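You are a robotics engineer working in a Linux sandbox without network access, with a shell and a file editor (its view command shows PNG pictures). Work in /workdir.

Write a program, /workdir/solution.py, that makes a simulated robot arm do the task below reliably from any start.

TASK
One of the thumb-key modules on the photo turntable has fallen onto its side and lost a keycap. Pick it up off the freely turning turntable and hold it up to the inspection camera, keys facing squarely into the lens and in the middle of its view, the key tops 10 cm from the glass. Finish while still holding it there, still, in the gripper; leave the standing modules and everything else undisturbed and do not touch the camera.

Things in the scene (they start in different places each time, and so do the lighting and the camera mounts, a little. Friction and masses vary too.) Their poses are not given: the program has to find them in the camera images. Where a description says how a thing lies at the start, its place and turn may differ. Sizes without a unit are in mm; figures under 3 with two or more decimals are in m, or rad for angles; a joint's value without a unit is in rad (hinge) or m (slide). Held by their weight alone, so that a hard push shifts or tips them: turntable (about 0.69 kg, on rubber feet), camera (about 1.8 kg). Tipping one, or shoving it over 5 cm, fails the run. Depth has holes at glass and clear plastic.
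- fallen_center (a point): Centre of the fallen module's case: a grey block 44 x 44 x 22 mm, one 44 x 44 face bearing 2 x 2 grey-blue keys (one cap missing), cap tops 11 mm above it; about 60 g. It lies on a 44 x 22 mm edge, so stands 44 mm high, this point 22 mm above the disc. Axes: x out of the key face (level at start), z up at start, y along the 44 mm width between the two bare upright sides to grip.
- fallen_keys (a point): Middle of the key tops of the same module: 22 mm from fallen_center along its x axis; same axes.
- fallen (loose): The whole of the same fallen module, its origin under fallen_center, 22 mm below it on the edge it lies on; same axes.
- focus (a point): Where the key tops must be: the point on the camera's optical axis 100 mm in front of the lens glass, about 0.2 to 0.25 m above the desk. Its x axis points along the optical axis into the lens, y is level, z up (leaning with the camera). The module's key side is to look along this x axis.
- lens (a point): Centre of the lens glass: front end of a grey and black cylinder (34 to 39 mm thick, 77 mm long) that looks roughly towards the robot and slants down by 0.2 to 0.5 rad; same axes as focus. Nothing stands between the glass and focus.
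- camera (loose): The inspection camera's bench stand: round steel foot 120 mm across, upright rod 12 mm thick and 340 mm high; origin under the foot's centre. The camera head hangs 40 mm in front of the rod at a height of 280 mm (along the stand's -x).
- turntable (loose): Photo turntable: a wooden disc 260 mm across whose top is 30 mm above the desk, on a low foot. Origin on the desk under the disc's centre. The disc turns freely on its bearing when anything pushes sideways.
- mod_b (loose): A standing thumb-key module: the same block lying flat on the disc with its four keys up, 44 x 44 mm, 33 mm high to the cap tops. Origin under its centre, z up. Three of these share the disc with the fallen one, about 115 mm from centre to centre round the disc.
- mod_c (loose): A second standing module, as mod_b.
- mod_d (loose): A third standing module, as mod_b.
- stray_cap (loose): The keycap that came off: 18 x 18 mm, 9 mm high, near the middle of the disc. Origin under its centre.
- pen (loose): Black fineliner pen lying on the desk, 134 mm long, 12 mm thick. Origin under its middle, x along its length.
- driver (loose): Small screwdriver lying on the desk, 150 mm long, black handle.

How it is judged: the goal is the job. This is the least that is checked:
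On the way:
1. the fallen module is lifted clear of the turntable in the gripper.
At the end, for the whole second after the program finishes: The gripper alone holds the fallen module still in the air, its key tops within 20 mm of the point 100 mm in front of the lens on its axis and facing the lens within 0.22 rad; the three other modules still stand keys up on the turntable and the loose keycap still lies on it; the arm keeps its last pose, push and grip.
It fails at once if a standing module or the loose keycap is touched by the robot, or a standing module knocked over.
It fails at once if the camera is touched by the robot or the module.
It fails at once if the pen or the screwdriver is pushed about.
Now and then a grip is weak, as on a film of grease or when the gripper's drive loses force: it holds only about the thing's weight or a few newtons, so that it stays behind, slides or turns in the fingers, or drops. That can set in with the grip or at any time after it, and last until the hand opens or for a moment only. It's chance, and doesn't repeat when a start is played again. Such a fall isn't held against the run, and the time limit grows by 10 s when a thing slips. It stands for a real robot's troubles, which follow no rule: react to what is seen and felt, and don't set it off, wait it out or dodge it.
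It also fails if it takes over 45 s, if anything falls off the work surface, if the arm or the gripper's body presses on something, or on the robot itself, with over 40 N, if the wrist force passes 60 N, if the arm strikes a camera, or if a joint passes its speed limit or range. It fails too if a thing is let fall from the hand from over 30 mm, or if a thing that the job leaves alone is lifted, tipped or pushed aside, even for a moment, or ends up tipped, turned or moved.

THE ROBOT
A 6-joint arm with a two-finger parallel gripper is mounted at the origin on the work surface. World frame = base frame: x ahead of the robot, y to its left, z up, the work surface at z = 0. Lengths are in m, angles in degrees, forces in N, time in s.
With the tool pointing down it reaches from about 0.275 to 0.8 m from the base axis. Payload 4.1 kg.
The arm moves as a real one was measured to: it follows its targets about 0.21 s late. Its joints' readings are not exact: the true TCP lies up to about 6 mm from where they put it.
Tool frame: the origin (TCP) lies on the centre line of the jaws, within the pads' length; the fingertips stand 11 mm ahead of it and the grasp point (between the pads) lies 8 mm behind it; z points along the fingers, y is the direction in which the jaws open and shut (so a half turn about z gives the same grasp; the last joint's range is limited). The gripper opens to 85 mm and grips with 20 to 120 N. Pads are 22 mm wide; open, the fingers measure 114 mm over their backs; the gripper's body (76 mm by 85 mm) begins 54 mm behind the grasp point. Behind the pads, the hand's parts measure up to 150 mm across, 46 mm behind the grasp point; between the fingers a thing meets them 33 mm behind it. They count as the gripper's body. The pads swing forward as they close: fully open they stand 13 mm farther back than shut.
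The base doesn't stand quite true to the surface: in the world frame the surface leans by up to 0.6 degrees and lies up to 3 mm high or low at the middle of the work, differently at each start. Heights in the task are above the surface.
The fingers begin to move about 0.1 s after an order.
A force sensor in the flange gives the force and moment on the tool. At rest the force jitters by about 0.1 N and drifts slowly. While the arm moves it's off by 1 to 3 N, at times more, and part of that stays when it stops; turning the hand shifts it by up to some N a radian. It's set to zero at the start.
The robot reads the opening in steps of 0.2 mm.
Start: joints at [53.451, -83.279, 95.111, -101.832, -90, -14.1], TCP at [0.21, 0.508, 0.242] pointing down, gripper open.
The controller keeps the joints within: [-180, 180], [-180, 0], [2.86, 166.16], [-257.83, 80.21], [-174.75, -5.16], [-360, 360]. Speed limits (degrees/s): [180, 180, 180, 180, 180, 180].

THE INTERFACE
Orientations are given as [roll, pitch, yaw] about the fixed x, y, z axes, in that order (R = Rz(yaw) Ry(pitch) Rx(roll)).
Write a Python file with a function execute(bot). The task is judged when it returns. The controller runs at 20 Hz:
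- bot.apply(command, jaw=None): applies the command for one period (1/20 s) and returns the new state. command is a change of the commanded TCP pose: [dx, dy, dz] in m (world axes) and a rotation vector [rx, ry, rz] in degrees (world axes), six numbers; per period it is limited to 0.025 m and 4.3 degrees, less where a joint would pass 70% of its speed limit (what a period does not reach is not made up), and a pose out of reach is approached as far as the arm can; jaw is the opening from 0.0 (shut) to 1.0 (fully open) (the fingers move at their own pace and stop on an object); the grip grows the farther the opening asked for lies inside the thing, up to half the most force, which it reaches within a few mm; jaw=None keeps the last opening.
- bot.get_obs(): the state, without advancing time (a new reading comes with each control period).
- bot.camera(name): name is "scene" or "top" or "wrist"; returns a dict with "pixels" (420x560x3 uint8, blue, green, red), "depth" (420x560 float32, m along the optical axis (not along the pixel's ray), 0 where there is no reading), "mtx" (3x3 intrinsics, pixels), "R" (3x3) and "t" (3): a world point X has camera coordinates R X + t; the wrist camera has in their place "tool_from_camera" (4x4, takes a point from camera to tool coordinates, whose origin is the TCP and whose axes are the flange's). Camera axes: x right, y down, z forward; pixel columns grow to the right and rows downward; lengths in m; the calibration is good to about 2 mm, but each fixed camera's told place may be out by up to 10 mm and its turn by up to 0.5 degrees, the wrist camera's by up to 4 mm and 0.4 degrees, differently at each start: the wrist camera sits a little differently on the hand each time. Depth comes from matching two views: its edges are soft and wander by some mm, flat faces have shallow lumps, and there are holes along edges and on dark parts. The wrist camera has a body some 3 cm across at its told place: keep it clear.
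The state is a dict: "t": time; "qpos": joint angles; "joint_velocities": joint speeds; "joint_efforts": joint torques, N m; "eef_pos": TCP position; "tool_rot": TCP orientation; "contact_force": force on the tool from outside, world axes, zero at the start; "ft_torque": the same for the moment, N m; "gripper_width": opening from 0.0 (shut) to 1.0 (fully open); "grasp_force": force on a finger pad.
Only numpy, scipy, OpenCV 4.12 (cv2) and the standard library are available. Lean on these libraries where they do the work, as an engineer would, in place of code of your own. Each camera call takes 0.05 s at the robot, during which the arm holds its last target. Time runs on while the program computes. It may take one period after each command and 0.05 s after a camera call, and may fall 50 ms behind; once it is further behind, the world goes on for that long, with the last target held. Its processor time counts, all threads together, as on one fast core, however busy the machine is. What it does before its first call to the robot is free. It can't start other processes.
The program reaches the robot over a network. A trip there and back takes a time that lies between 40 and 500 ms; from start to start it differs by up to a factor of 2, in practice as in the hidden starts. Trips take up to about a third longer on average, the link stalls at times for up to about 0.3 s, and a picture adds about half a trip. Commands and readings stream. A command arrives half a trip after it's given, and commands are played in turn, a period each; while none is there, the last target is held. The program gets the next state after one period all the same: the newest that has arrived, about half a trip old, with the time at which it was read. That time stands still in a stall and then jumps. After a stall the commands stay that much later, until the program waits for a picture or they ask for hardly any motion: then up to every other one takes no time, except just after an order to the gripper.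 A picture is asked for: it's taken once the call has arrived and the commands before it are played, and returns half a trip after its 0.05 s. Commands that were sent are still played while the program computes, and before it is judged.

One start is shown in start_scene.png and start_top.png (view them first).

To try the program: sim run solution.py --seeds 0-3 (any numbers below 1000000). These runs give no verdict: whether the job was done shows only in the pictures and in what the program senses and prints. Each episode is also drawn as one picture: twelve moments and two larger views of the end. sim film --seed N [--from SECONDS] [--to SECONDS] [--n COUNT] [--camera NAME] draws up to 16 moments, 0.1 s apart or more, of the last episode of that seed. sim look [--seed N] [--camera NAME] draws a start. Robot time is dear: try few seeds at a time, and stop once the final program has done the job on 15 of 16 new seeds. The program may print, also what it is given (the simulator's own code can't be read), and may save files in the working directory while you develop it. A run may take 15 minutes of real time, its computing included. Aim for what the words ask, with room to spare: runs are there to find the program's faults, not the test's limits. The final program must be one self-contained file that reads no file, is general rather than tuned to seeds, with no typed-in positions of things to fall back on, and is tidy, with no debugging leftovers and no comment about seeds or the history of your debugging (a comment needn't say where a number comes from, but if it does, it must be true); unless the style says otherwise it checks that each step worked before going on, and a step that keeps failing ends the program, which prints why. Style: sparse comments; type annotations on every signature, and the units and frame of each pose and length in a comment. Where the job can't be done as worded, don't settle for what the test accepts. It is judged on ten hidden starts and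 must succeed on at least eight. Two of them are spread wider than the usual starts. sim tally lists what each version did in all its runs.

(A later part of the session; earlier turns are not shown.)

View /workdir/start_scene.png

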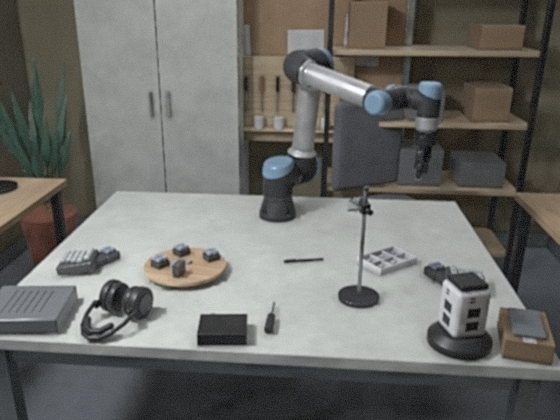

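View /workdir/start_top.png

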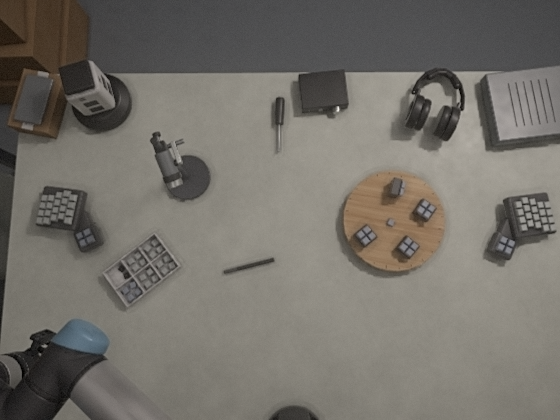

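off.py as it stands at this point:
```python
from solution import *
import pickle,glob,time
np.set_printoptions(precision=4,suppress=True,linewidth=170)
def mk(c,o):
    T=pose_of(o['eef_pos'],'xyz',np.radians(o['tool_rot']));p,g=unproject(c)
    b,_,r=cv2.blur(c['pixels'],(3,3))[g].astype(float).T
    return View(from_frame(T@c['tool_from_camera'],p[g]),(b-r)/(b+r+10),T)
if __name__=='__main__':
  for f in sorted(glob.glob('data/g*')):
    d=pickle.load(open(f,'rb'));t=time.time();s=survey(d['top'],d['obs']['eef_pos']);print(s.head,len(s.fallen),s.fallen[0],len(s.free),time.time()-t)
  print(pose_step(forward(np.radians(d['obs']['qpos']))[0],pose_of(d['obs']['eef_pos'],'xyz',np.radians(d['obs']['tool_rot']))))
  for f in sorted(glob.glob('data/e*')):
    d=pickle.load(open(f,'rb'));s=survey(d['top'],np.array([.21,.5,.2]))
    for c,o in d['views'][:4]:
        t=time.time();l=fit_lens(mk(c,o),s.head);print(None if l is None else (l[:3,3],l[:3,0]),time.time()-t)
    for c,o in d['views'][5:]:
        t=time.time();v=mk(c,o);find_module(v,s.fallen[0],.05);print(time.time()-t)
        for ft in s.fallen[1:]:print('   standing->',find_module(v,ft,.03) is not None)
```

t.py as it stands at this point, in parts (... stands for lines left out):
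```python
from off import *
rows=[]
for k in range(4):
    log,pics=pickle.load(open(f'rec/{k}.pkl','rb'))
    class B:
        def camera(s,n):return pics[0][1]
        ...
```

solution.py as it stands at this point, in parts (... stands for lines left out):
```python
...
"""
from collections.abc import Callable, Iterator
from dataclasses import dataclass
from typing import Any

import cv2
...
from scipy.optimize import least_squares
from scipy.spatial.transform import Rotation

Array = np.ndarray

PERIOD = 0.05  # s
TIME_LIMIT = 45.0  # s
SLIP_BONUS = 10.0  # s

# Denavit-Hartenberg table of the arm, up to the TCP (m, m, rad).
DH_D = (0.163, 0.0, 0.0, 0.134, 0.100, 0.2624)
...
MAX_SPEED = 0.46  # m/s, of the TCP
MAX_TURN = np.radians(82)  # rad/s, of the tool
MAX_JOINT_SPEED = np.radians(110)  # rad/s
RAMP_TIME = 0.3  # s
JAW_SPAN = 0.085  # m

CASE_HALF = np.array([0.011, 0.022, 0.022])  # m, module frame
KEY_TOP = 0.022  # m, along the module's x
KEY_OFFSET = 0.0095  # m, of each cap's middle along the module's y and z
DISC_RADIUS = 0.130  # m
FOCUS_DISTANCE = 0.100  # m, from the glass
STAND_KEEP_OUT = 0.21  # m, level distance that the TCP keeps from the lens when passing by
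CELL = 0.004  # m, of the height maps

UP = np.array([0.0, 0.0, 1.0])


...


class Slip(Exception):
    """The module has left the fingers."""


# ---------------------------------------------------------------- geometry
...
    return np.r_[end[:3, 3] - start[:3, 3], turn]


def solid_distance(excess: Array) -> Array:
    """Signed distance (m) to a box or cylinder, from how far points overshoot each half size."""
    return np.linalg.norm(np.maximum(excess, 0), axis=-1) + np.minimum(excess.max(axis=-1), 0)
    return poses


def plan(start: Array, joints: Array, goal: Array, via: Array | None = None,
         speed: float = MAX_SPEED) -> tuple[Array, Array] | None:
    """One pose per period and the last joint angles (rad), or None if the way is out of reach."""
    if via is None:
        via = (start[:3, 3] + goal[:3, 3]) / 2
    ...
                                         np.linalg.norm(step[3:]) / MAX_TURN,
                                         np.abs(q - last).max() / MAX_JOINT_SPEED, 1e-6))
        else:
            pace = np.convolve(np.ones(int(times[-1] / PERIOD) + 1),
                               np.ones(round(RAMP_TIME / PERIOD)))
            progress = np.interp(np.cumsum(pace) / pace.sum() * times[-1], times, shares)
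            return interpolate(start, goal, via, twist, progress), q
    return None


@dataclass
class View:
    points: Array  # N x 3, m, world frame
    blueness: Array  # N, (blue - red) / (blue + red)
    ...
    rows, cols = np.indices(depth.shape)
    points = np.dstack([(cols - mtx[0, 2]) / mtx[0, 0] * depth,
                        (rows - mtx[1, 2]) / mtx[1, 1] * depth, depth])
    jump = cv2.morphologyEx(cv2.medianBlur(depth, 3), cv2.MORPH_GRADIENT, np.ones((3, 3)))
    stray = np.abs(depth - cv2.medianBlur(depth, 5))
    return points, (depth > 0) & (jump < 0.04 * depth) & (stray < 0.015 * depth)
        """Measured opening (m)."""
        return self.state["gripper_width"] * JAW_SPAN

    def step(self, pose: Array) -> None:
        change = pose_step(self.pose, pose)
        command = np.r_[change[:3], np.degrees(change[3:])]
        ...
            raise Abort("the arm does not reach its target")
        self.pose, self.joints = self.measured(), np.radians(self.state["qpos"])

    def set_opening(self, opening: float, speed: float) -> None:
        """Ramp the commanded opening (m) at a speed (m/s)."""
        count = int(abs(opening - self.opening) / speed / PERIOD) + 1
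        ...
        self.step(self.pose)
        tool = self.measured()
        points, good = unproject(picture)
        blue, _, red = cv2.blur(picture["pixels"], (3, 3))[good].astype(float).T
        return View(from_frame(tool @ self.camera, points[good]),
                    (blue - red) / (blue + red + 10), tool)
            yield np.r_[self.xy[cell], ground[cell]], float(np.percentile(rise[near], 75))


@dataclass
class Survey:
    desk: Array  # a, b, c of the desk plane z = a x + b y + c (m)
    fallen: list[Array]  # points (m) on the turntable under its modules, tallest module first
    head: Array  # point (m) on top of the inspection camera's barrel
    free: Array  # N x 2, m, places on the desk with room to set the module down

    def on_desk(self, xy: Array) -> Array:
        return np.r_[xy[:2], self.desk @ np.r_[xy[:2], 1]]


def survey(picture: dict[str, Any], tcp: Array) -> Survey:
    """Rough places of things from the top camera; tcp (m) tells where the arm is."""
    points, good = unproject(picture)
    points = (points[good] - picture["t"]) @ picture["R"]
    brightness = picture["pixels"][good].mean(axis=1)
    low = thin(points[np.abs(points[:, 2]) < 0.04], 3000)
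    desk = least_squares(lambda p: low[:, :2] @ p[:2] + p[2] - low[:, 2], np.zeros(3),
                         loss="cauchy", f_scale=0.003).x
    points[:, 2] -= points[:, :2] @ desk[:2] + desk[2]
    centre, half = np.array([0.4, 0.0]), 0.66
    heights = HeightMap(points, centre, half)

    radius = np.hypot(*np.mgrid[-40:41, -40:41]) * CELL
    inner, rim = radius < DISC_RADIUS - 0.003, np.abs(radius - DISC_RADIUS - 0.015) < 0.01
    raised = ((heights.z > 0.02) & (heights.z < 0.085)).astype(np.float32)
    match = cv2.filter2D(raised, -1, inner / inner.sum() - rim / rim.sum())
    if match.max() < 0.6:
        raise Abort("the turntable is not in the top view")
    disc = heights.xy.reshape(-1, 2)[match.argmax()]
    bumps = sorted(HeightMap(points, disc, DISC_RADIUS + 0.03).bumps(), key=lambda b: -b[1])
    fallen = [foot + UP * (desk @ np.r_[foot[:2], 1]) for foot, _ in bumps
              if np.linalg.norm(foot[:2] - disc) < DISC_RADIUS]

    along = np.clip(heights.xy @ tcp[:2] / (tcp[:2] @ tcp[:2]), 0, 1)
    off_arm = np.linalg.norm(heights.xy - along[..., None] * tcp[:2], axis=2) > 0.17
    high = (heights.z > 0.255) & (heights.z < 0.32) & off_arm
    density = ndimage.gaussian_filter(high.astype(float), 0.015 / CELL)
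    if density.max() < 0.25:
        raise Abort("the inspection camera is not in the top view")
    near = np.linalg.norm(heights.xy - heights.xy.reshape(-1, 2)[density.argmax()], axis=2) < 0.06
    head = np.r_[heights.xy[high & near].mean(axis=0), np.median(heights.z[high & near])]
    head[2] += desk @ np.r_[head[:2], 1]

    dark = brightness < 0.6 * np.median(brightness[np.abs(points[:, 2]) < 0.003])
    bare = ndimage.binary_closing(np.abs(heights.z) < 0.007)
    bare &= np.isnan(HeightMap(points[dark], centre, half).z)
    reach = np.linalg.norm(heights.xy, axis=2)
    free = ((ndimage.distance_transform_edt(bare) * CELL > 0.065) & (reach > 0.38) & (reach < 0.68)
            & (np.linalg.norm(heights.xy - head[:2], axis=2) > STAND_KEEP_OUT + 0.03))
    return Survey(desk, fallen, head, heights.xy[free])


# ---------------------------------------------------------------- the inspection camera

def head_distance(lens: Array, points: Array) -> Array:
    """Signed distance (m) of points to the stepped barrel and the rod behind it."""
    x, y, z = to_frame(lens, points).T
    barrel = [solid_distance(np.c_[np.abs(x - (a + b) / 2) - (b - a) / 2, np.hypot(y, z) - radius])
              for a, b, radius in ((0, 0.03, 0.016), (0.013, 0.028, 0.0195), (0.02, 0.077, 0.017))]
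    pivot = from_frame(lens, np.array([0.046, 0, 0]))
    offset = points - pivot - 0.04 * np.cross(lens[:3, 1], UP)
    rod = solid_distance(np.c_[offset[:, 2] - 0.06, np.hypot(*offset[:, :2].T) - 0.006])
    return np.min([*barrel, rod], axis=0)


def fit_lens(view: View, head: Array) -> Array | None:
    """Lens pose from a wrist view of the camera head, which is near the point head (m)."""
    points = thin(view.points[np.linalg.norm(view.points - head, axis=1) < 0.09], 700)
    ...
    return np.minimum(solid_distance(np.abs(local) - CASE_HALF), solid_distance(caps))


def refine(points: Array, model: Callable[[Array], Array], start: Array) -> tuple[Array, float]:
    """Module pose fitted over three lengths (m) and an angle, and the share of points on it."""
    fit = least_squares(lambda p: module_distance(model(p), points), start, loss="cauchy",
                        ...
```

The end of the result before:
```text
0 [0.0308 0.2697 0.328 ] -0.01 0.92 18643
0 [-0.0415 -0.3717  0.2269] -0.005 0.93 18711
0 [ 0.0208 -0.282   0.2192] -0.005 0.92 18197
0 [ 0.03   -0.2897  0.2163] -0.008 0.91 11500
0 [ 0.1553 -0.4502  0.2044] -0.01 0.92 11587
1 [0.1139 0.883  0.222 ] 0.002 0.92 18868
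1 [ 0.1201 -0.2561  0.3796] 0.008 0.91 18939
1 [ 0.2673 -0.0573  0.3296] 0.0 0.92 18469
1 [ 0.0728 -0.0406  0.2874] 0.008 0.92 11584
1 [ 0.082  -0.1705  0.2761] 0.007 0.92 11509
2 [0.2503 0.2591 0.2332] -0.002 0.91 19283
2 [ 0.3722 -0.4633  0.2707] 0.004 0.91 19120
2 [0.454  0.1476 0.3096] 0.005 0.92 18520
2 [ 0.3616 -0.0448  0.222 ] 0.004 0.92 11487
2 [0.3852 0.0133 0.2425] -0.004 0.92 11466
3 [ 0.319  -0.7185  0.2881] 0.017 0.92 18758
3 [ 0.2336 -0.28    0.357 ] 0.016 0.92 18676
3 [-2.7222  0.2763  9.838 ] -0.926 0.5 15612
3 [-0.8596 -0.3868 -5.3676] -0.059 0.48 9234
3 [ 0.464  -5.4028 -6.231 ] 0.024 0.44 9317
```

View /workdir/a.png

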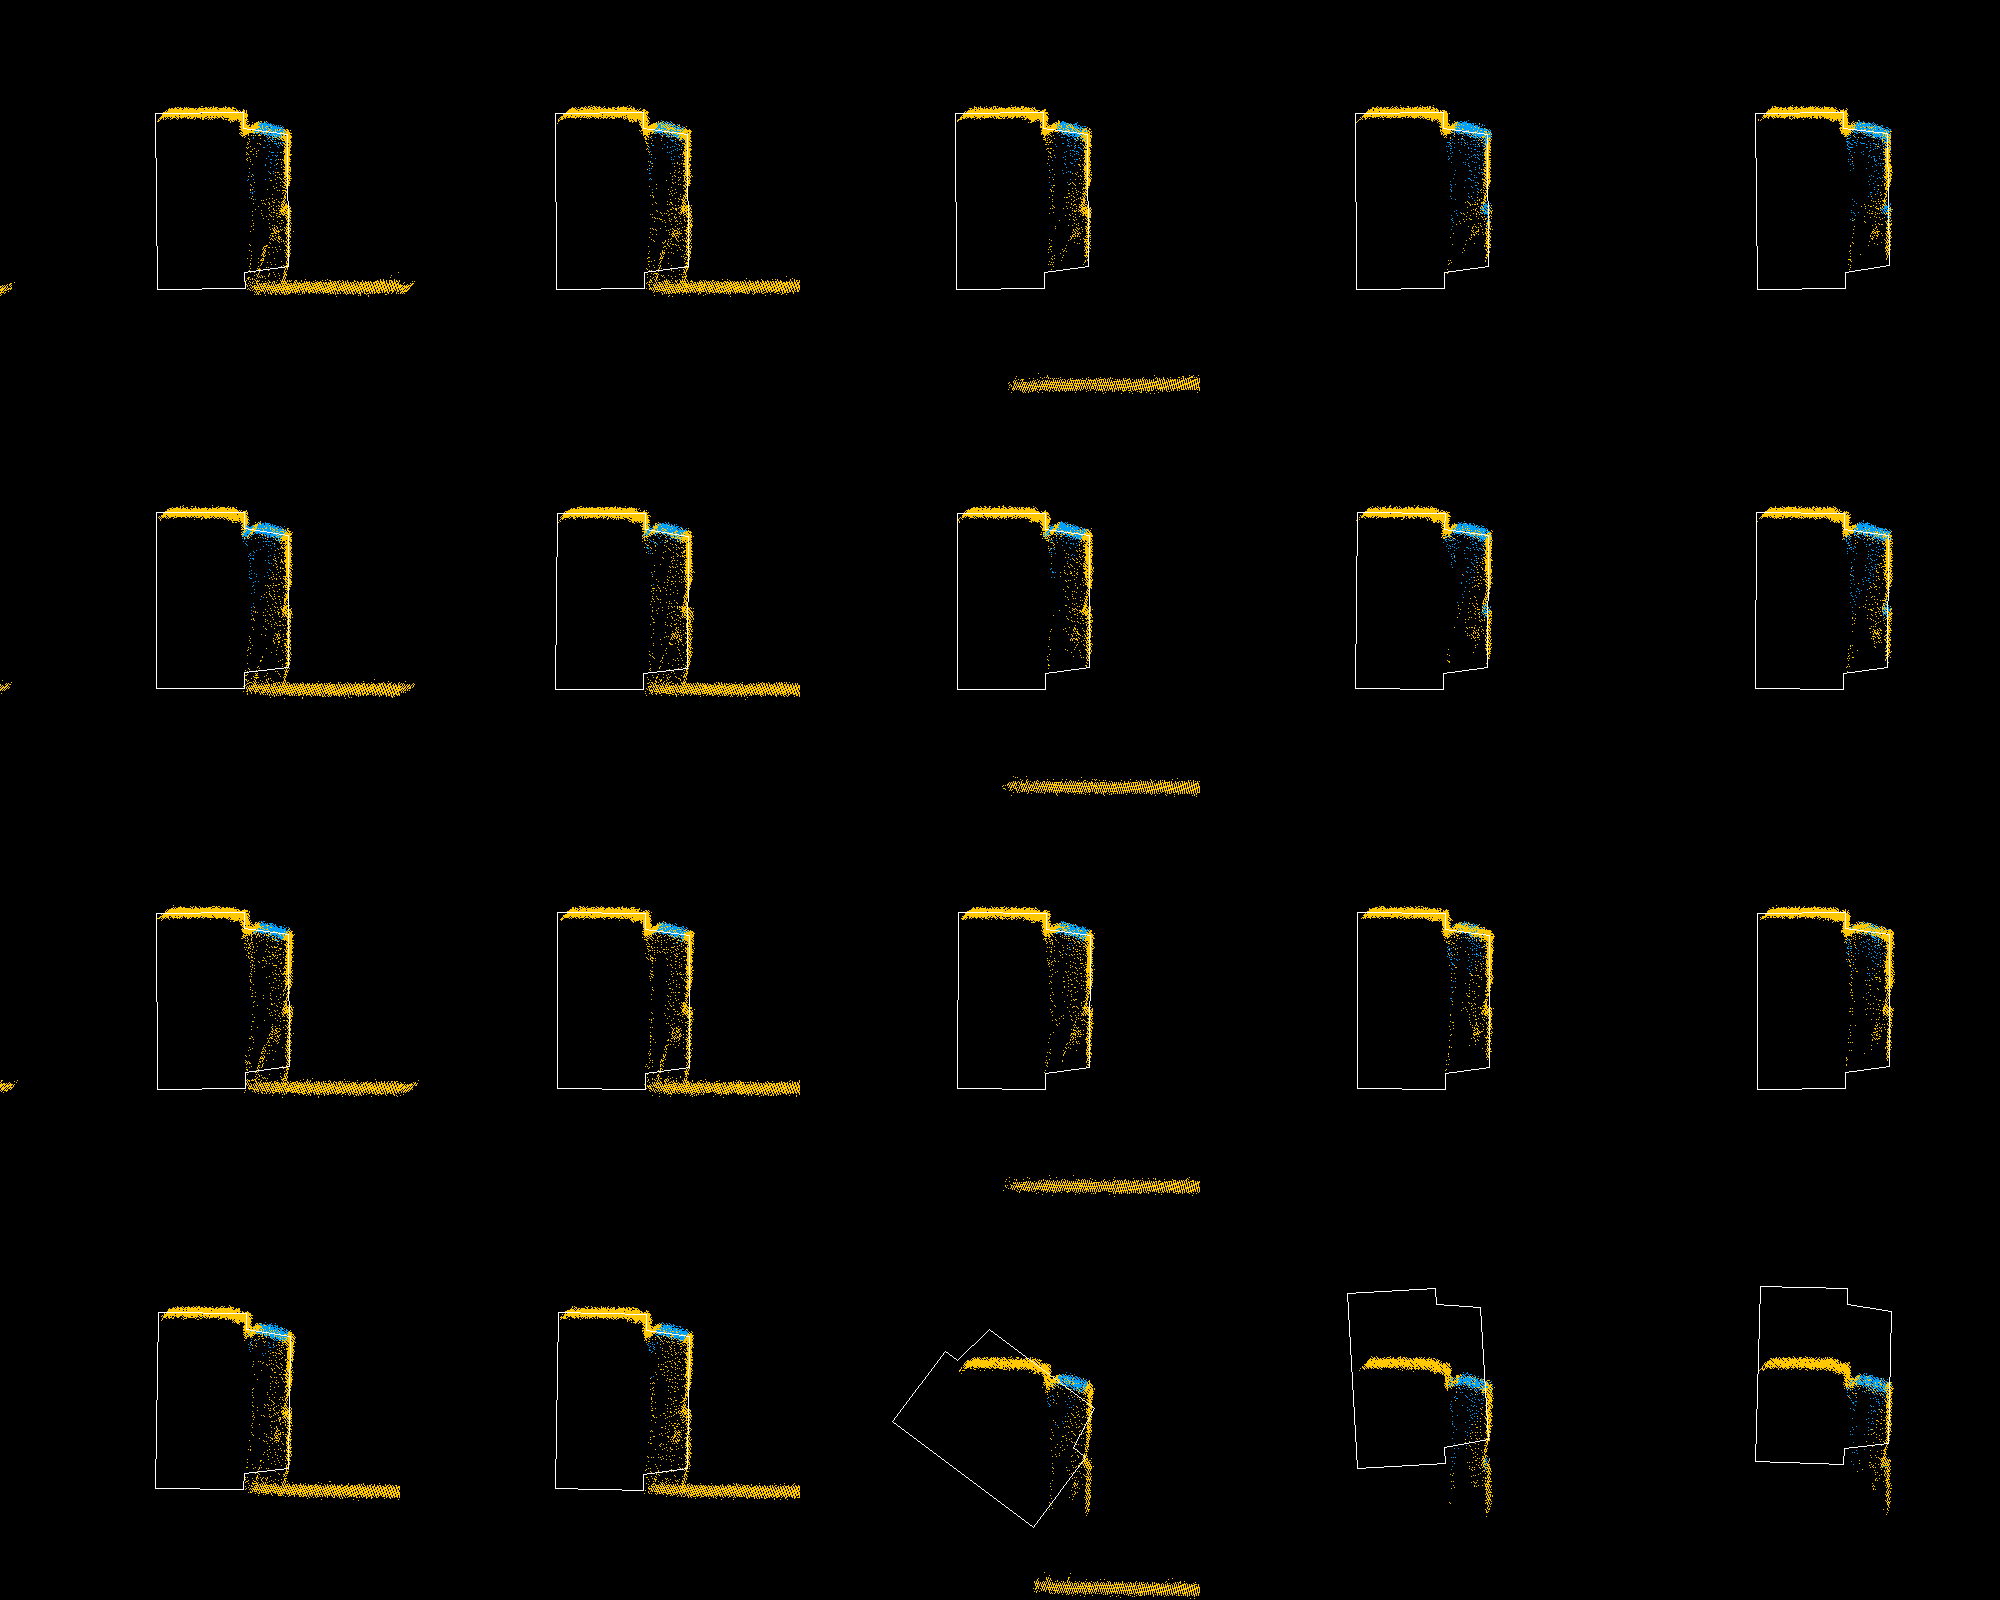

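```bash
cd /workdir; python - <<'E'
s=open('solution.py').read()
def rep(a,b):
    global s
    assert s.count(a)==1,a
    s=s.replace(a,b)
def between(a,b,new):
    global s
    i=s.index(a);j=s.index(b,i) if b else len(s)
    s=s[:i]+new+s[j:]
rep("""TIME_LIMIT = 45.0  # s
SLIP_BONUS = 10.0  # s
""","""ATTEMPTS = 5
""")
rep("RAMP_TIME = 0.3  # s\nJAW_SPAN = 0.085  # m\n","""RAMP_TIME = 0.3  # s, with an empty hand
LOADED_RAMP_TIME = 0.5  # s
NEAR_SPEED = 0.15  # m/s, close to things
JAW_SPAN = 0.085  # m
GRIP_OPENING = 0.030  # m, ordered when gripping
RELEASE_OPENING = 0.056  # m
FIRM_GRIP = 15.0  # N
BACK_OFF = 0.07  # m, along the fingers, before and after a grip
TRAVEL_MARGIN = 0.04  # m
""")
rep("STAND_KEEP_OUT = 0.21  # m, level distance that the TCP keeps from the lens when passing by\n","")
rep("CELL = 0.004  # m, of the height maps\n","CELL = 0.004  # m, of the height maps\nGOOD_FIT = 0.74  # share of points on the module's model\n")
rep('''    """The module has left the fingers."""
''','''    """The module has left the fingers near the point place (m)."""

    def __init__(self, place: Array) -> None:
        self.place = place
''')
rep('''def solid_distance''','''def differs(a: Array, b: Array, distance: float, angle: float) -> bool:
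    """Whether two poses are more than a distance (m) or an angle apart."""
    step = pose_step(a, b)
    return bool(np.linalg.norm(step[:3]) > distance or np.linalg.norm(step[3:]) > angle)


def solid_distance''')
rep('''def plan(start: Array, joints: Array, goal: Array, via: Array | None = None,
         speed: float = MAX_SPEED) -> tuple[Array, Array] | None:''','''def plan(start: Array, joints: Array, goal: Array, via: Array | None, speed: float,
         ramp: float) -> Route | None:''')
rep('''    """One pose per period and the last joint angles (rad), or None if the way is out of reach."""''','''    """The way to the goal at a speed (m/s) with a ramp time (s), or None if it is out of reach."""''')
rep("""            pace = np.convolve(np.ones(int(times[-1] / PERIOD) + 1),
                               np.ones(round(RAMP_TIME / PERIOD)))""","""            pace = np.convolve(np.ones(int(times[-1] / PERIOD) + 1), np.ones(round(ramp / PERIOD)))""")
rep("Array = np.ndarray\n","Array = np.ndarray\nRoute = tuple[Array, Array]  # one TCP pose per period, and the last joint angles (rad)\n")
rep("""@dataclass
class View:
    points: Array  # N x 3, m, world frame
    blueness: Array  # N, (blue - red) / (blue + red)
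""",'''def hand_clearance(tool: Array, opening: float, points: Array, outliers: int = 0) -> float:
    """Least distance (m) from points (m) to the hand at a pose and opening (m), as boxes."""
    if len(points) <= outliers:
        return np.inf
    local = to_frame(tool, points)
    local[:, 1] = np.abs(local[:, 1])
    gap = opening / 2
    low, high = np.array([  # m, tool frame
        [[-0.012, gap, -0.030], [0.012, gap + 0.0145, 0.009]],  # finger
        [[-0.020, gap, -0.054], [0.020, gap + 0.030, -0.025]],  # knuckle
        [[-0.020, -0.075, -0.110], [0.020, 0.075, -0.041]],  # linkage
        [[-0.043, -0.043, -0.200], [0.043, 0.043, -0.062]],  # body
        [[0.040, -0.028, -0.160], [0.102, 0.028, -0.114]],  # wrist camera
        [[-0.065, -0.065, -0.330], [0.065, 0.065, -0.170]],  # wrist
    ]).transpose(1, 0, 2)
    distances = solid_distance(np.maximum(low - local[:, None], local[:, None] - high)).min(axis=1)
    return float(np.partition(distances, outliers)[outliers])


@dataclass
class View:
    points: Array  # N x 3, m, world frame
''')
rep("""    jump = cv2.morphologyEx(cv2.medianBlur(depth, 3), cv2.MORPH_GRADIENT, np.ones((3, 3)))""","""    jump = cv2.morphologyEx(cv2.medianBlur(depth, 3), cv2.MORPH_GRADIENT, np.ones((3, 3), np.uint8))""")
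between("    def step(self, pose","    def set_opening",'''    def grips_firmly(self) -> bool:
        return self.state["grasp_force"] > FIRM_GRIP

    def step(self, pose: Array) -> None:
        change = pose_step(self.pose, pose)
        command = np.r_[change[:3], np.degrees(change[3:])]
        self.state = self.bot.apply(command, jaw=self.opening / JAW_SPAN)
        self.pose = pose
        if self.holding and self.width() < 2 * CASE_HALF[1] - 0.006:
            self.holding = False
            raise Slip(self.state["eef_pos"])

    def route(self, goal: Array, via: Array | None = None, speed: float = MAX_SPEED) -> Route | None:
        ramp = LOADED_RAMP_TIME if self.holding else RAMP_TIME
        return plan(self.pose, self.joints, goal, via, speed, ramp)

    def clear_route(self, goal: Array, obstacles: Array) -> Route | None:
        """A way that stays high and, where obstacle points (m) require it, bends towards the base."""
        middle = (self.pose[:3, 3] + goal[:3, 3]) / 2
        middle[2] = max(self.pose[2, 3], goal[2, 3])
        at_ends = min(hand_clearance(end, self.opening, obstacles) for end in (self.pose, goal))
        margin = np.clip(at_ends - 0.005, 0.015, TRAVEL_MARGIN) + 0.02 * self.holding
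        for pull in (1.0, 0.8, 0.6):
            route = self.route(goal, middle * [pull, pull, 1])
            if route is not None and all(hand_clearance(pose, self.opening, obstacles) > margin
                                         for pose in route[0][::-3]):
                return route
        return None

    def follow(self, route: Route | None) -> None:
        if route is None:
            raise Abort("the arm has no clear way to its next pose")
        for pose in route[0]:
            self.step(pose)
        self.joints = route[1]

    def move(self, goal: Array, speed: float = MAX_SPEED) -> None:
        """Go straight to the goal pose at a speed (m/s)."""
        self.follow(self.route(goal, speed=speed))

    def settle(self) -> None:
        """Wait until the arm is seen at rest on its commanded pose."""
        def arrived() -> bool:
            return (np.abs(self.state["joint_velocities"]).max() < 2.0
                    and not differs(self.measured(), self.pose, 0.001, 0.005))

        if not self.wait_for(arrived, 2.0):
            if differs(self.measured(), self.pose, 0.02, 0.1):
                raise Abort("the arm does not reach its target")
            self.pose = self.measured()
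        self.joints = np.radians(self.state["qpos"])

    def pause(self, seconds: float) -> None:
        for _ in range(round(seconds / PERIOD)):
            self.step(self.pose)

''')
between("        blue, _, red = cv2.blur","\n\n# ---",'''        return View(from_frame(tool @ self.camera, points[good]), tool)
''')
between("@dataclass\nclass Survey","# ---------------------------------------------------------------- the inspection",'''class Survey:
    """Rough places of things, from a top view taken with the arm's TCP at the point tcp (m)."""

    def __init__(self, picture: dict[str, Any], tcp: Array) -> None:
        points, good = unproject(picture)
        points = (points[good] - picture["t"]) @ picture["R"]
        low = thin(points[np.abs(points[:, 2]) < 0.04], 3000)
        # The desk is the plane z = desk @ (x, y, 1); the maps hold heights (m) above it.
        self.desk = least_squares(lambda p: low[:, :2] @ p[:2] + p[2] - low[:, 2], np.zeros(3),
                                  loss="cauchy", f_scale=0.003).x
        points[:, 2] -= points[:, :2] @ self.desk[:2] + self.desk[2]
        brightness = picture["pixels"][good].mean(axis=1)
        dark = brightness < 0.6 * np.median(brightness[np.abs(points[:, 2]) < 0.003])
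        centre, half = np.array([0.4, 0.0]), 0.66
        self.map = HeightMap(points, centre, half)
        self.dark = np.isfinite(HeightMap(points[dark], centre, half).z)
        self.reach = np.linalg.norm(self.map.xy, axis=2)
        along = np.clip(self.map.xy @ tcp[:2] / (tcp[:2] @ tcp[:2]), 0, 1)
        from_arm = np.linalg.norm(self.map.xy - along[..., None] * tcp[:2], axis=2)
        self.off_arm = (from_arm > 0.18) & (self.reach > 0.28)

    def point(self, xy: Array, height: Any = 0.0) -> Array:
        """World points (m) at heights (m) above places (m) on the desk."""
        z = xy[..., :2] @ self.desk[:2] + self.desk[2] + height
        return np.concatenate([xy[..., :2], z[..., None]], axis=-1)

    def bumps(self) -> list[Array]:
        """Points (m) under the things of a module's size, tallest first."""
        return [self.point(foot, foot[2]) for foot, _ in sorted(self.map.bumps(), key=lambda b: -b[1])
                if -0.01 < foot[2] < 0.045]

    def turntable(self) -> Array:
        """Middle (m) of the disc's top."""
        radius = np.hypot(*np.mgrid[-40:41, -40:41]) * CELL
        inner, rim = radius < DISC_RADIUS - 0.003, np.abs(radius - DISC_RADIUS - 0.015) < 0.01
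        raised = ((self.map.z > 0.02) & (self.map.z < 0.085)).astype(np.float32)
        match = cv2.filter2D(raised, -1, inner / inner.sum() - rim / rim.sum())
        if match.max() < 0.6:
            raise Abort("the turntable is not in the top view")
        return self.point(self.map.xy.reshape(-1, 2)[match.argmax()], 0.03)

    def camera_head(self) -> Array:
        """A point (m) on top of the inspection camera's barrel."""
        high = (self.map.z > 0.255) & (self.map.z < 0.32) & self.off_arm
        density = ndimage.gaussian_filter(high.astype(float), 0.015 / CELL)
        if density.max() < 0.25:
            raise Abort("the inspection camera is not in the top view")
        peak = self.map.xy.reshape(-1, 2)[density.argmax()]
        high &= np.linalg.norm(self.map.xy - peak, axis=2) < 0.06
        return self.point(self.map.xy[high].mean(axis=0), np.median(self.map.z[high]))

    def tops(self, height: float) -> Array:
        """Sparse points (m) on the things that are taller than a height (m)."""
        z = ndimage.median_filter(np.nan_to_num(self.map.z), 3)
        tall = (z > height) & (z < 0.37) & self.off_arm & (self.reach < 0.95)
        return self.point(self.map.xy[tall], z[tall])[::7]

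    def free_places(self) -> Array:
        """Points (m) on the desk within easy reach that have room to set the module down."""
        bare = ndimage.binary_closing(np.abs(self.map.z) < 0.007) & ~self.dark
        free = ((ndimage.distance_transform_edt(bare) * CELL > 0.065)
                & (self.reach > 0.38) & (self.reach < 0.68))
        return self.point(self.map.xy[::8, ::8][free[::8, ::8]])


''')
between("def head_distance","def fit_lens",'''def rod_point(lens: Array) -> Array:
    """The point (m) of the stand's rod that is level with the head's pivot."""
    return from_frame(lens, np.array([0.046, 0, 0])) + 0.04 * np.cross(lens[:3, 1], UP)


def head_distance(lens: Array, points: Array) -> Array:
    """Signed distance (m) of points to the stepped barrel and the rod behind it."""
    x, y, z = to_frame(lens, points).T
    barrel = [solid_distance(np.c_[np.abs(x - (a + b) / 2) - (b - a) / 2, np.hypot(y, z) - radius])
              for a, b, radius in ((0, 0.03, 0.016), (0.013, 0.028, 0.0195), (0.02, 0.077, 0.017))]
    offset = points - rod_point(lens)
    rod = solid_distance(np.c_[offset[:, 2] - 0.06, np.hypot(*offset[:, :2].T) - 0.006])
    return np.min([*barrel, rod], axis=0)


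def stand_outline(lens: Array) -> Array:
    """Points (m) round the barrel and along the rod."""
    barrel = np.array(list(product((0, 0.025, 0.05, 0.077), (-0.018, 0.018), (-0.018, 0.018))))
    return np.vstack([from_frame(lens, barrel),
                      rod_point(lens) + np.linspace(-0.28, 0.06, 18)[:, None] * UP])


''')
rep("from typing import Any","from itertools import product\nfrom typing import Any")
between("def refine",None,'''def misfit(module: Array, points: Array) -> float:
    return float(np.minimum(np.abs(module_distance(module, points)), 0.005).sum())


def refine(start: Array, points: Array, axes: Array) -> tuple[Array, float]:
    """Module pose fitted to points (m), turning only about the given axes; and the share on it."""
    def pose_at(p: Array) -> Array:
        pose = shifted(start, p[:3])
        pose[:3, :3] = Rotation.from_rotvec(p[3:] @ axes).as_matrix() @ start[:3, :3]
        return pose

    fit = least_squares(lambda p: module_distance(pose_at(p), points), np.zeros(3 + len(axes)),
                        loss="cauchy", f_scale=0.0015, x_scale=[0.005] * 3 + [0.25] * len(axes),
                        max_nfev=20, ftol=1e-3)
    return pose_at(fit.x), float(np.mean(np.exp(-(fit.fun / 0.002) ** 2)))


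def on_edge(module: Array) -> bool:
    return bool(abs(module[2, 0]) < 0.7)


def underside(module: Array) -> float:
    """World z (m) of the module's lowest corner."""
    case = np.array(list(product((-1, 1), repeat=3))) * CASE_HALF
    keys = np.array(list(product([KEY_TOP], (-0.0165, 0.0165), (-0.0165, 0.0165))))
    return float(from_frame(module, np.vstack([case, keys]))[:, 2].min())


def lacks_a_cap(module: Array, points: Array) -> bool:
    local = to_frame(module, points)
    local = local[np.abs(local).max(axis=1) < 0.03]
    for corner in product((-KEY_OFFSET, KEY_OFFSET), repeat=2):
        key = local[np.abs(local[:, 1:] - corner).max(axis=1) < 0.006, 0]
        if len(key) > 10 and np.median(key) < KEY_TOP - 0.003:
            return True
    return False


def beyond_hand(view: View) -> Array:
    return view.points[to_frame(view.tool, view.points)[:, 2] > 0.022]


def fit_resting(cloud: Array, foot: Array) -> Array | None:
    """Pose of the damaged module on an edge, keys up or keys down above the point foot (m)."""
    rise = cloud[:, 2] - foot[2]
    body = (np.linalg.norm(cloud[:, :2] - foot[:2], axis=1) < 0.038) & (rise > 0.008) & (rise < 0.07)
    if body.sum() < 200:
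        return None
    points = thin(cloud[body], 400)
    top = np.percentile(points[:, 2], 90)
    middle = points[points[:, 2] > top - 0.005, :2].mean(axis=0)
    fits = []
    for pitch, below_top, half_turn in ((0.0, CASE_HALF[2], 0.0), (0.0, CASE_HALF[2], np.pi),
                                        (-np.pi / 2, KEY_TOP, 0.0), (np.pi / 2, CASE_HALF[0], 0.0)):
        starts = [pose_of(np.r_[middle, top - below_top], "ZY", [half_turn + yaw, pitch])
                  for yaw in np.arange(0, np.pi, 0.2)]
        fits.append(refine(min(starts, key=lambda s: misfit(s, points)), points, UP[None]))
    module, quality = max(fits, key=lambda fit: fit[1])
    if quality < 0.85:
        leaning = max((refine(fit[0], points, np.eye(3)) for fit in fits), key=lambda fit: fit[1])
        if leaning[1] > quality + 0.05:
            module, quality = leaning
    standing_whole = module[2, 0] > 0.7 and not lacks_a_cap(module, cloud[body])
    supported = -0.007 < underside(module) - foot[2] < 0.015
    return module if quality > GOOD_FIT and supported and not standing_whole else None


def find_module(view: View, expected: Array, radius: float) -> Array | None:
    """Pose of the damaged module within a radius (m) of the expected point (m)."""
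    cloud = beyond_hand(view)
    feet = [foot for foot, _ in HeightMap(cloud, expected, radius + 0.08).bumps()]
    gaps = [np.linalg.norm(foot[:2] - expected[:2]) for foot in feet]
    for index in np.argsort(gaps)[:6]:
        if gaps[index] < radius and (module := fit_resting(cloud, feet[index])) is not None:
            return module
    return None


def track_module(view: View, module: Array) -> Array | None:
    """The resting module's pose, corrected from a closer view."""
    cloud = beyond_hand(view)
    cloud = cloud[(np.linalg.norm(cloud - module[:3, 3], axis=1) < 0.045)
                  & (cloud[:, 2] > underside(module) + 0.008)]
    cloud = cloud[module_distance(module, cloud) < 0.012]
    if len(cloud) > 200:
        tracked, quality = refine(module, thin(cloud, 500), UP[None])
        if quality > 0.82:
            return tracked
    return find_module(view, module[:3, 3], 0.06)


def fit_held(view: View, last: Array, floor: float) -> Array | None:
    """Module pose between the pads, given the last (both tool frame) and the z (m) of what is below."""
    points = to_frame(view.tool, view.points[view.points[:, 2] > floor + 0.005])
    between = ((np.abs(points[:, 1]) < 0.018) & (points[:, 2] > -0.038)
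               & (np.linalg.norm(points - [0, 0, 0.008], axis=1) < 0.055))
    if between.sum() < 500:
        return None
    points, jaw_axis = thin(points[between], 600), np.array([[0.0, 1.0, 0.0]])
    held, quality = refine(last, points, jaw_axis)
    if quality < 0.85:
        sparse, starts = points[:80], []
        for turn in np.linspace(-1.5, 1.5, 13):
            turned = pose_of(axes="y", angles=turn) @ shifted(last, -last[:3, 3])
            tries = [shifted(turned, [x, 0, z]) for x in np.arange(-0.018, 0.02, 0.006)
                     for z in np.arange(-0.005, 0.036, 0.005)]
            starts.append(min(tries, key=lambda s: misfit(s, sparse)))
        starts.sort(key=lambda s: misfit(s, points))
        fits = [(held, quality)] + [refine(start, points, jaw_axis) for start in starts[:4]]
        held, quality = max(fits, key=lambda fit: fit[1] - 0.03 * angle_between(fit[0][:3, 0], last[:3, 0]))
    return held if quality > GOOD_FIT else None


def surroundings(view: View, module: Array) -> Array:
    """Points (m) near the resting module other than its own, with its support lowered a little."""
    cloud = beyond_hand(view)[::3]
    cloud = cloud[np.linalg.norm(cloud - module[:3, 3], axis=1) < 0.22]
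    cloud = cloud[module_distance(module, cloud) > 0.007]
    low = cloud[:, 2] < underside(module) + 0.004
    under_fingers = np.linalg.norm(cloud[:, :2] - module[:2, 3], axis=1) < 0.06
    return np.vstack([thin(cloud[~low], 2000), thin(cloud[low & under_fingers], 500) - 0.004 * UP])


def grip_choices(module: Array) -> Iterator[tuple[Array, float, float]]:
    """Tool poses, each with an opening (m) and the clearance (m) that it must gain to be chosen.

    A module on its edge is gripped from above, wrist camera on the key side. One lying flat is
    gripped at 45 degrees, so that it can be turned onto its edge.
    """
    keys, sides = module[:3, 0], [sign * module[:3, i] for i in (1, 2) for sign in (1, -1)]
    if on_edge(module):
        fingers = min(sides, key=lambda side: side[2])
        frames = [(keys, fingers, module[:3, 3], 0.0)]
        offsets = list(product((0.0, 0.007, -0.007), (0.0, 0.008, 0.016)))
    else:
        top = keys * np.sign(keys[2])
        centre = module[:3, 3] + CASE_HALF[0] * keys * (keys[2] > 0)
        frames = [(flip * (side + top) / np.sqrt(2), (side - top) / np.sqrt(2), centre,
                   0.002 * (flip * keys[2] < 0)) for side in sides for flip in (1, -1)]
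        offsets = [(0.0, 0.0), (0.0, 0.005)]
    for (x, z, point, cost), (aside, back), opening in product(frames, offsets, (0.062, 0.054)):
        tool = pose_of(point + aside * x - back * z)
        tool[:3, :3] = np.c_[x, np.cross(z, x), z]
        yield tool, opening, cost + 0.2 * (abs(aside) + back) + 0.15 * (0.062 - opening)


def backed_off(tool: Array) -> Array:
    return shifted(tool, -BACK_OFF * tool[:3, 2])


# ---------------------------------------------------------------- the job

class Job:
    def __init__(self, bot: Any) -> None:
        self.arm = Arm(bot)
        self.home = self.arm.pose
        self.survey = Survey(bot.camera("top"), self.home[:3, 3])
        self.tall = self.survey.tops(0.09)  # m, points that the hand must travel round
        self.lens = self.locate_lens()
        self.tall = np.vstack([self.tall, stand_outline(self.lens)])
        self.around = np.empty((0, 3))  # m, points near the resting module
        self.held = np.eye(4)  # module pose, tool frame

    def report(self, text: str) -> None:
        print(f"{self.arm.state['t']:5.1f} s  {text}")

    def travel(self, goal: Array) -> bool:
        route = self.arm.clear_route(goal, self.tall)
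        if route is not None:
            self.arm.follow(route)
        return route is not None

    def locate_lens(self) -> Array:
        """The lens pose, once two views agree on it."""
        head, found = self.survey.camera_head(), []
        for tilt in (68, 45, 58, 30):
            if not self.travel(self.arm.aimed_at(head, 0.27, heading(head), np.radians(tilt))):
                continue
            if (lens := fit_lens(self.arm.look(), head)) is None:
                continue
            for other in found:
                if not differs(lens, other, 0.006, 0.05):
                    return interpolate_half(lens, other)
            found.append(lens)
        raise Abort("no two views agree on the lens")

    def search(self, place: Array, radius: float) -> Array | None:
        """Look down on a point (m) for the module within a radius (m) of it."""
        distance = 0.22 + radius
        for tilt, back in ((0.0, 0.0), (0.35, 0.0), (0.7, 0.03)):
            if self.travel(self.arm.aimed_at(place + 0.02 * UP, distance + back, heading(place), tilt)):
                view = self.arm.look()
                if (module := find_module(view, place, radius)) is not None:
                    self.around = surroundings(view, module)
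                return module
        return None

    def find_on_turntable(self) -> Array:
        disc = self.survey.turntable()
        for foot in self.survey.bumps():
            if np.linalg.norm(foot - disc) < DISC_RADIUS:
                module = self.search(foot, 0.05)
                if module is not None and on_edge(module):
                    return module
        raise Abort("no fallen module is seen on the turntable")

    def find_again(self, place: Array) -> Array:
        """Look where the module was lost (m), then for anything new in the top view."""
        self.arm.settle()
        if self.arm.pose[2, 3] < 0.13:
            self.arm.move(shifted(self.arm.pose, BACK_OFF * UP))
        if (module := self.search(self.survey.point(place), 0.16)) is not None:
            return module
        if self.travel(self.home):
            self.arm.settle()
            before = np.array(self.survey.bumps())
            now = Survey(self.arm.bot.camera("top"), self.home[:3, 3]).bumps()
            new = [foot for foot in now if np.linalg.norm(before - foot, axis=1).min() > 0.02]
            for foot in sorted(new, key=lambda foot: np.linalg.norm(foot - place))[:3]:
                if (module := self.search(foot, 0.06)) is not None:
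                    return module
        raise Abort("the dropped module is not found")

    def choose_grip(self, module: Array, ahead: Array | None = None) -> tuple[Array, float]:
        """The grip (tool pose, opening in m) with most room; turned as the pose ahead, if given."""
        ranked = []
        for tool, opening, cost in grip_choices(module):
            if ahead is not None and differs(tool, ahead, np.inf, 0.6):
                continue
            room = min(hand_clearance(tool, opening, self.around, outliers=3),
                       hand_clearance(tool, opening, self.tall) - 0.015)
            turn = np.linalg.norm(pose_step(self.arm.pose, tool)[3:])
            if room > 0.001:
                ranked.append((cost + 0.0005 * turn - min(room, 0.009), tool, opening))
            if room > 0.009 and cost == 0 and on_edge(module):
                break
        for _, tool, opening in sorted(ranked, key=lambda entry: entry[0]):
            route = self.arm.clear_route(backed_off(tool), self.tall)
            if route is not None and inverse(tool, route[1]) is not None:
                return tool, opening
        raise Abort("there is no room to grip the module")

    def approach(self, module: Array) -> Array | None:
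        """Put the open fingers round the module; its pose as last seen, or None if it is gone."""
        for _ in range(3):
            planned, self.arm.opening = self.choose_grip(module)
            self.travel(backed_off(planned))
            view = self.arm.look()
            before, module = module, track_module(view, module)
            if module is None:
                return None
            unchanged = not differs(before, module, 0.012, 0.25)
            earlier = self.around[module_distance(module, self.around) > 0.012]
            self.around = np.vstack([surroundings(view, module), thin(earlier, 1200)])
            if unchanged:
                tool, opening = self.choose_grip(module, planned)
                self.arm.opening = opening
                self.arm.move(shifted(tool, -0.055 * tool[:3, 2]))
                self.arm.move(tool, NEAR_SPEED)
                self.arm.settle()
                return module
        raise Abort("the module does not lie still")

    def grip(self) -> bool:
        arm = self.arm
        arm.set_opening(GRIP_OPENING, 0.06)
        arm.wait_for(lambda: arm.width() < 2 * CASE_HALF[1] + 0.001, 1.5)
        arm.wait_for(arm.grips_firmly, 0.4)
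        arm.holding = arm.grips_firmly() and abs(arm.width() - 2 * CASE_HALF[1]) < 0.004
        return arm.holding

    def release(self) -> None:
        arm = self.arm
        arm.holding = False
        arm.set_opening(RELEASE_OPENING, 0.1)
        if not arm.wait_for(lambda: arm.width() > RELEASE_OPENING - 0.003, 2.0):
            raise Abort("the gripper does not open")
        arm.move(backed_off(arm.pose), 2 * NEAR_SPEED)

    def check_held(self, floor: float) -> View:
        """Measure the module in the hand; floor is the z (m) of the surface below it."""
        for _ in range(2):
            view = self.arm.look()
            if (held := fit_held(view, self.held, floor)) is not None:
                self.held = held
                return view
        raise Abort("the module cannot be made out between the fingers")

    def resting_tool_pose(self, floor: Array, yaw: float) -> Array:
        """Tool pose, heading along yaw, that has the module square just above the point floor (m).

        The module goes on its edge unless that would lay the hand too flat.
        """
        turn = np.arctan2(self.held[2, 0], self.held[0, 0])
        tilt = (turn + np.pi / 2) % np.pi - np.pi / 2
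        if abs(tilt) > 1.0:
            tilt -= np.copysign(np.pi / 2, tilt)
        tool = tool_down(np.zeros(3), yaw, tilt)
        module = tool @ self.held
        return shifted(tool, floor - np.r_[module[:2, 3], underside(module) - 0.004])

    def set_down(self, origin: Array | None) -> Array:
        """Stand the module at the point origin (m) or on the free desk, and return its pose."""
        arm = self.arm
        yaw = heading(np.cross(arm.pose[:3, 1], -UP))
        places = sorted(self.survey.free_places(), key=lambda p: np.linalg.norm(p - arm.pose[:3, 3]))
        things = np.vstack([self.survey.tops(0.02), self.tall])
        options = [(place, things, 0.025) for place in places[:12]]
        if origin is not None:
            options.insert(0, (origin, self.around, 0.003))
        for (floor, points, margin), turn in product(options, (0, 0.8, -0.8, 1.6, -1.6)):
            tool = self.resting_tool_pose(floor, yaw + turn)
            if hand_clearance(tool, RELEASE_OPENING, points, outliers=3) < margin:
                continue
            if floor is origin and not differs(tool, arm.pose, 0.04, 0.3):
                break
            if floor is origin and arm.pose[2, 3] < tool[2, 3] + 0.05:
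                arm.move(shifted(arm.pose, 0.04 * UP))
            if self.travel(shifted(tool, 0.055 * UP)):
                view = self.check_held(floor[2] + 0.02)
                if floor is not origin:
                    below = view.points[np.linalg.norm(view.points - floor, axis=1) < 0.05]
                    if len(below) < 200:
                        raise Abort("the desk is not seen under the module")
                    floor = np.r_[floor[:2], np.median(below[:, 2])]
                    self.around = np.empty((0, 3))
                tool = self.resting_tool_pose(floor, yaw + turn)
                break
        else:
            raise Abort("there is no room to set the module down")
        arm.move(tool, NEAR_SPEED)
        arm.pause(0.2)
        self.release()
        return shifted(tool @ self.held, -0.004 * UP)

    def showing_pose(self) -> Array:
        """Tool pose that has the held module's key tops at the focus, facing the lens."""
        keys = self.held @ pose_of([KEY_TOP, 0, 0])
        poses = [self.lens @ pose_of([-FOCUS_DISTANCE, 0, 0], "x", roll) @ np.linalg.inv(keys)
                 for roll in np.arange(4) * np.pi / 2]
        return min(poses, key=lambda tool: tool[2, 2])

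    def present(self) -> bool:
        """Hold the module up to the lens; False if it needs a new grip for that."""
        arm = self.arm
        arm.move(shifted(arm.pose, (self.survey.point(arm.pose[:3, 3], 0.135)[2] - arm.pose[2, 3]) * UP))
        slides = 0
        for _ in range(5):
            goal = self.showing_pose()
            if differs(arm.pose, goal, 0.002, 0.025) and not self.travel(goal):
                return False
            before = self.held
            self.check_held(self.lens[2, 3] - 0.16)
            if differs(before, self.held, 0.001, 0.035):
                self.report("the module has moved in the fingers")
                slides += 1
                if slides == 2:
                    return False
            elif not differs(arm.measured(), self.showing_pose(), 0.004, 0.05):
                if arm.grips_firmly() or slides:
                    return True
                slides = 1
        return False

    def attempt(self, module: Array) -> Array | None:
        """One try from a resting module; None once the job is done, else where the module now is."""
        arm = self.arm
        seen = self.approach(module)
        if seen is None:
            self.report("the module is not where it was")
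            return self.find_again(module[:3, 3])
        if not self.grip():
            self.report("the grip is not firm")
            self.release()
            return seen
        origin = np.r_[seen[:2, 3], underside(seen)]
        self.held = gripped = np.linalg.inv(arm.pose) @ seen
        arm.move(shifted(arm.pose, 0.025 * UP), NEAR_SPEED)
        self.check_held(origin[2])
        if not on_edge(seen):
            self.report("turning the module onto its edge")
            return self.set_down(origin)
        if not arm.grips_firmly() or differs(gripped, self.held, 0.006, np.inf) \\
                or angle_between(gripped[:3, 0], self.held[:3, 0]) > 0.2:
            self.report("the module slipped on lifting")
            return self.set_down(origin)
        if self.present():
            return None
        self.report("setting the module down for a new grip")
        return self.set_down(None)

    def run(self) -> None:
        module = self.find_on_turntable()
        for _ in range(ATTEMPTS):
            try:
                module = self.attempt(module)
            except Slip as slip:
                self.report("the module fell out of the fingers")
                module = self.find_again(slip.place)
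            if module is None:
                self.report("done: the keys are held at the focus")
                return
        raise Abort(f"no lasting hold in {ATTEMPTS} tries")


def execute(bot: Any) -> None:
    try:
        Job(bot).run()
    except Abort as reason:
        print(f"stopped: {reason}")
''')
rep("return interpolate_half(lens, other)","middle = (lens[:3, 3] + other[:3, 3]) / 2\n                    return interpolate(lens, other, middle, 0.0, np.array([0.5]))[0]")
open('solution.py','w').write(s)
E
cat > off.py <<'E'
from solution import *
import pickle,glob,time
np.set_printoptions(precision=4,suppress=True,linewidth=170)
def mk(c,o,E=None):
    T=pose_of(o['eef_pos'],'xyz',np.radians(o['tool_rot']));p,g=unproject(c)
    return View(from_frame(T@(c['tool_from_camera'] if E is None else E),p[g]),T)
def load(k):
    log,pics=pickle.load(open(f'rec/{k}.pkl','rb'))
    class B:
        def camera(s,n):return pics[0][1]
        def get_obs(s):return log[0][2]
    E=Arm(B()).camera
    return log,pics,[mk(c,log[min(i,len(log)-1)][2],E) if n=='wrist' else None for n,c,i in pics]
E
cat > t.py <<'E'
from off import *
for k in range(4):
    log,pics,V=load(k);t=time.time()
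    s=Survey(pics[1][1],log[0][2]['eef_pos']);T=s.tops(.09);d=s.turntable();b=[f for f in s.bumps() if np.linalg.norm(f-d)<.13]
    print(s.camera_head(),len(T),len(s.tops(.02)),len(b),len(s.bumps()),len(s.free_places()),round(time.time()-t,2))
    t=time.time();m=find_module(V[4],b[0],.05);print(m[:3,3],m[:3,0],time.time()-t)
    print([find_module(V[4],f,.03) is None for f in b[1:]],[find_module(V[5],f,.03) is None for f in b[1:]])
    t=time.time();m2=track_module(V[5],m);print(m2[:3,3],m2[:3,0],time.time()-t)
    t=time.time();A=np.vstack([surroundings(V[4],m),surroundings(V[5],m2)]);print([round(1000*hand_clearance(g,o,A,3)) for g,o,c in grip_choices(m2)],time.time()-t)
    h=np.linalg.inv(V[7].tool)@m2
    for v in V[8:]:
        t=time.time();h=fit_held(v,h,underside(m2));print('  ',h[:3,3],h[:3,0],round(time.time()-t,2))
    print(hand_clearance(V[-1].tool,.03,T),hand_clearance(V[2].tool,.085,T),hand_clearance(V[3].tool,.085,T),hand_clearance(V[0].tool,.085,T))
E
OMP_NUM_THREADS=1 python t.py
```

```text
[0.633  0.2013 0.3003] 26 989 4 14 122 0.24
[ 0.5088 -0.3534  0.0531] [0.7646 0.6445 0.    ] 0.07464599609375
[True, True, True] [True, True, True]
[ 0.5093 -0.3572  0.0533] [0.7609 0.6489 0.    ] 0.022174835205078125
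[10, 13, 15, 18, 22, 24, 8, 11, 14, 16, 21, 23, 13, 15, 18, 20, 24, 26] 0.1065666675567627
   [-0.      0.0002  0.0002] [ 0.9998 -0.0182 -0.0032] 0.01
   [0.     0.0001 0.0002] [ 0.9998 -0.0182 -0.0047] 0.01
   [ 0.0001 -0.0001  0.0002] [ 0.9998 -0.0182 -0.0078] 0.01
0.10622178694268092 0.08817472240430803 0.10061247599061686 0.4130340575393937
[0.6495 0.2782 0.3   ] 30 1037 4 13 139 0.23
[ 0.5448 -0.2099  0.0592] [-0.7827  0.6224  0.    ] 0.05903959274291992
[True, True, True] [True, True, True]
[ 0.549  -0.2132  0.0594] [-0.781   0.6245  0.    ] 0.022058486938476562
[12, 16, 13, 16, 15, 18, 12, 16, 13, 16, 15, 18, 12, 16, 13, 16, 15, 18] 0.10559415817260742
   [ 0.0003 -0.0001  0.0003] [ 1.      0.0034 -0.0004] 0.01
   [ 0.0001 -0.0001  0.0003] [1.     0.0034 0.0079] 0.01
   [ 0.0001 -0.0002  0.0003] [1.     0.0034 0.0067] 0.01
0.11019494324565438 0.08449651355305512 0.10017356513275419 0.38711316293941056
[0.6145 0.2414 0.2889] 23 1029 4 15 121 0.25
[ 0.5543 -0.2092  0.0575] [-0.7159  0.6982  0.    ] 0.06262731552124023
[True, True, True] [True, True, True]
[ 0.5577 -0.2115  0.0575] [-0.7156  0.6986  0.    ] 0.024319887161254883
[11, 14, 12, 15, 14, 18, 12, 15, 12, 16, 15, 19, 11, 14, 12, 15, 14, 18] 0.10661840438842773
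   [0.0004 0.0003 0.0003] [ 0.9998 -0.0181  0.0032] 0.01
   [0.0003 0.0002 0.0002] [ 0.9998 -0.0181  0.0065] 0.01
   [0.0004 0.0003 0.0002] [ 0.9998 -0.0181 -0.0031] 0.01
0.0989305398884118 0.08531356545241235 0.0990816743638797 0.37667582726907844
[0.652  0.3563 0.2977] 35 1017 4 14 157 0.25
[ 0.5957 -0.2121  0.0564] [-0.9648 -0.263   0.    ] 0.06871342658996582
[True, True, True] [True, True, True]
[ 0.596  -0.2122  0.0565] [-0.9689 -0.2476  0.    ] 0.019742488861083984
[16, 16, 24, 24, 32, 32, 16, 16, 24, 24, 32, 32, 15, 15, 23, 23, 31, 31] 0.10572409629821777
   [ 0.0002 -0.0003  0.013 ] [0.9997 0.006  0.0235] 0.14
   [ 0.0001 -0.0002  0.0129] [0.9996 0.006  0.0279] 0.01
   [ 0.0002 -0.0003  0.0129] [0.9999 0.006  0.0107] 0.01
0.09558488142995668 0.08025505579607731 0.09969251726635105 0.3520912508389674
```

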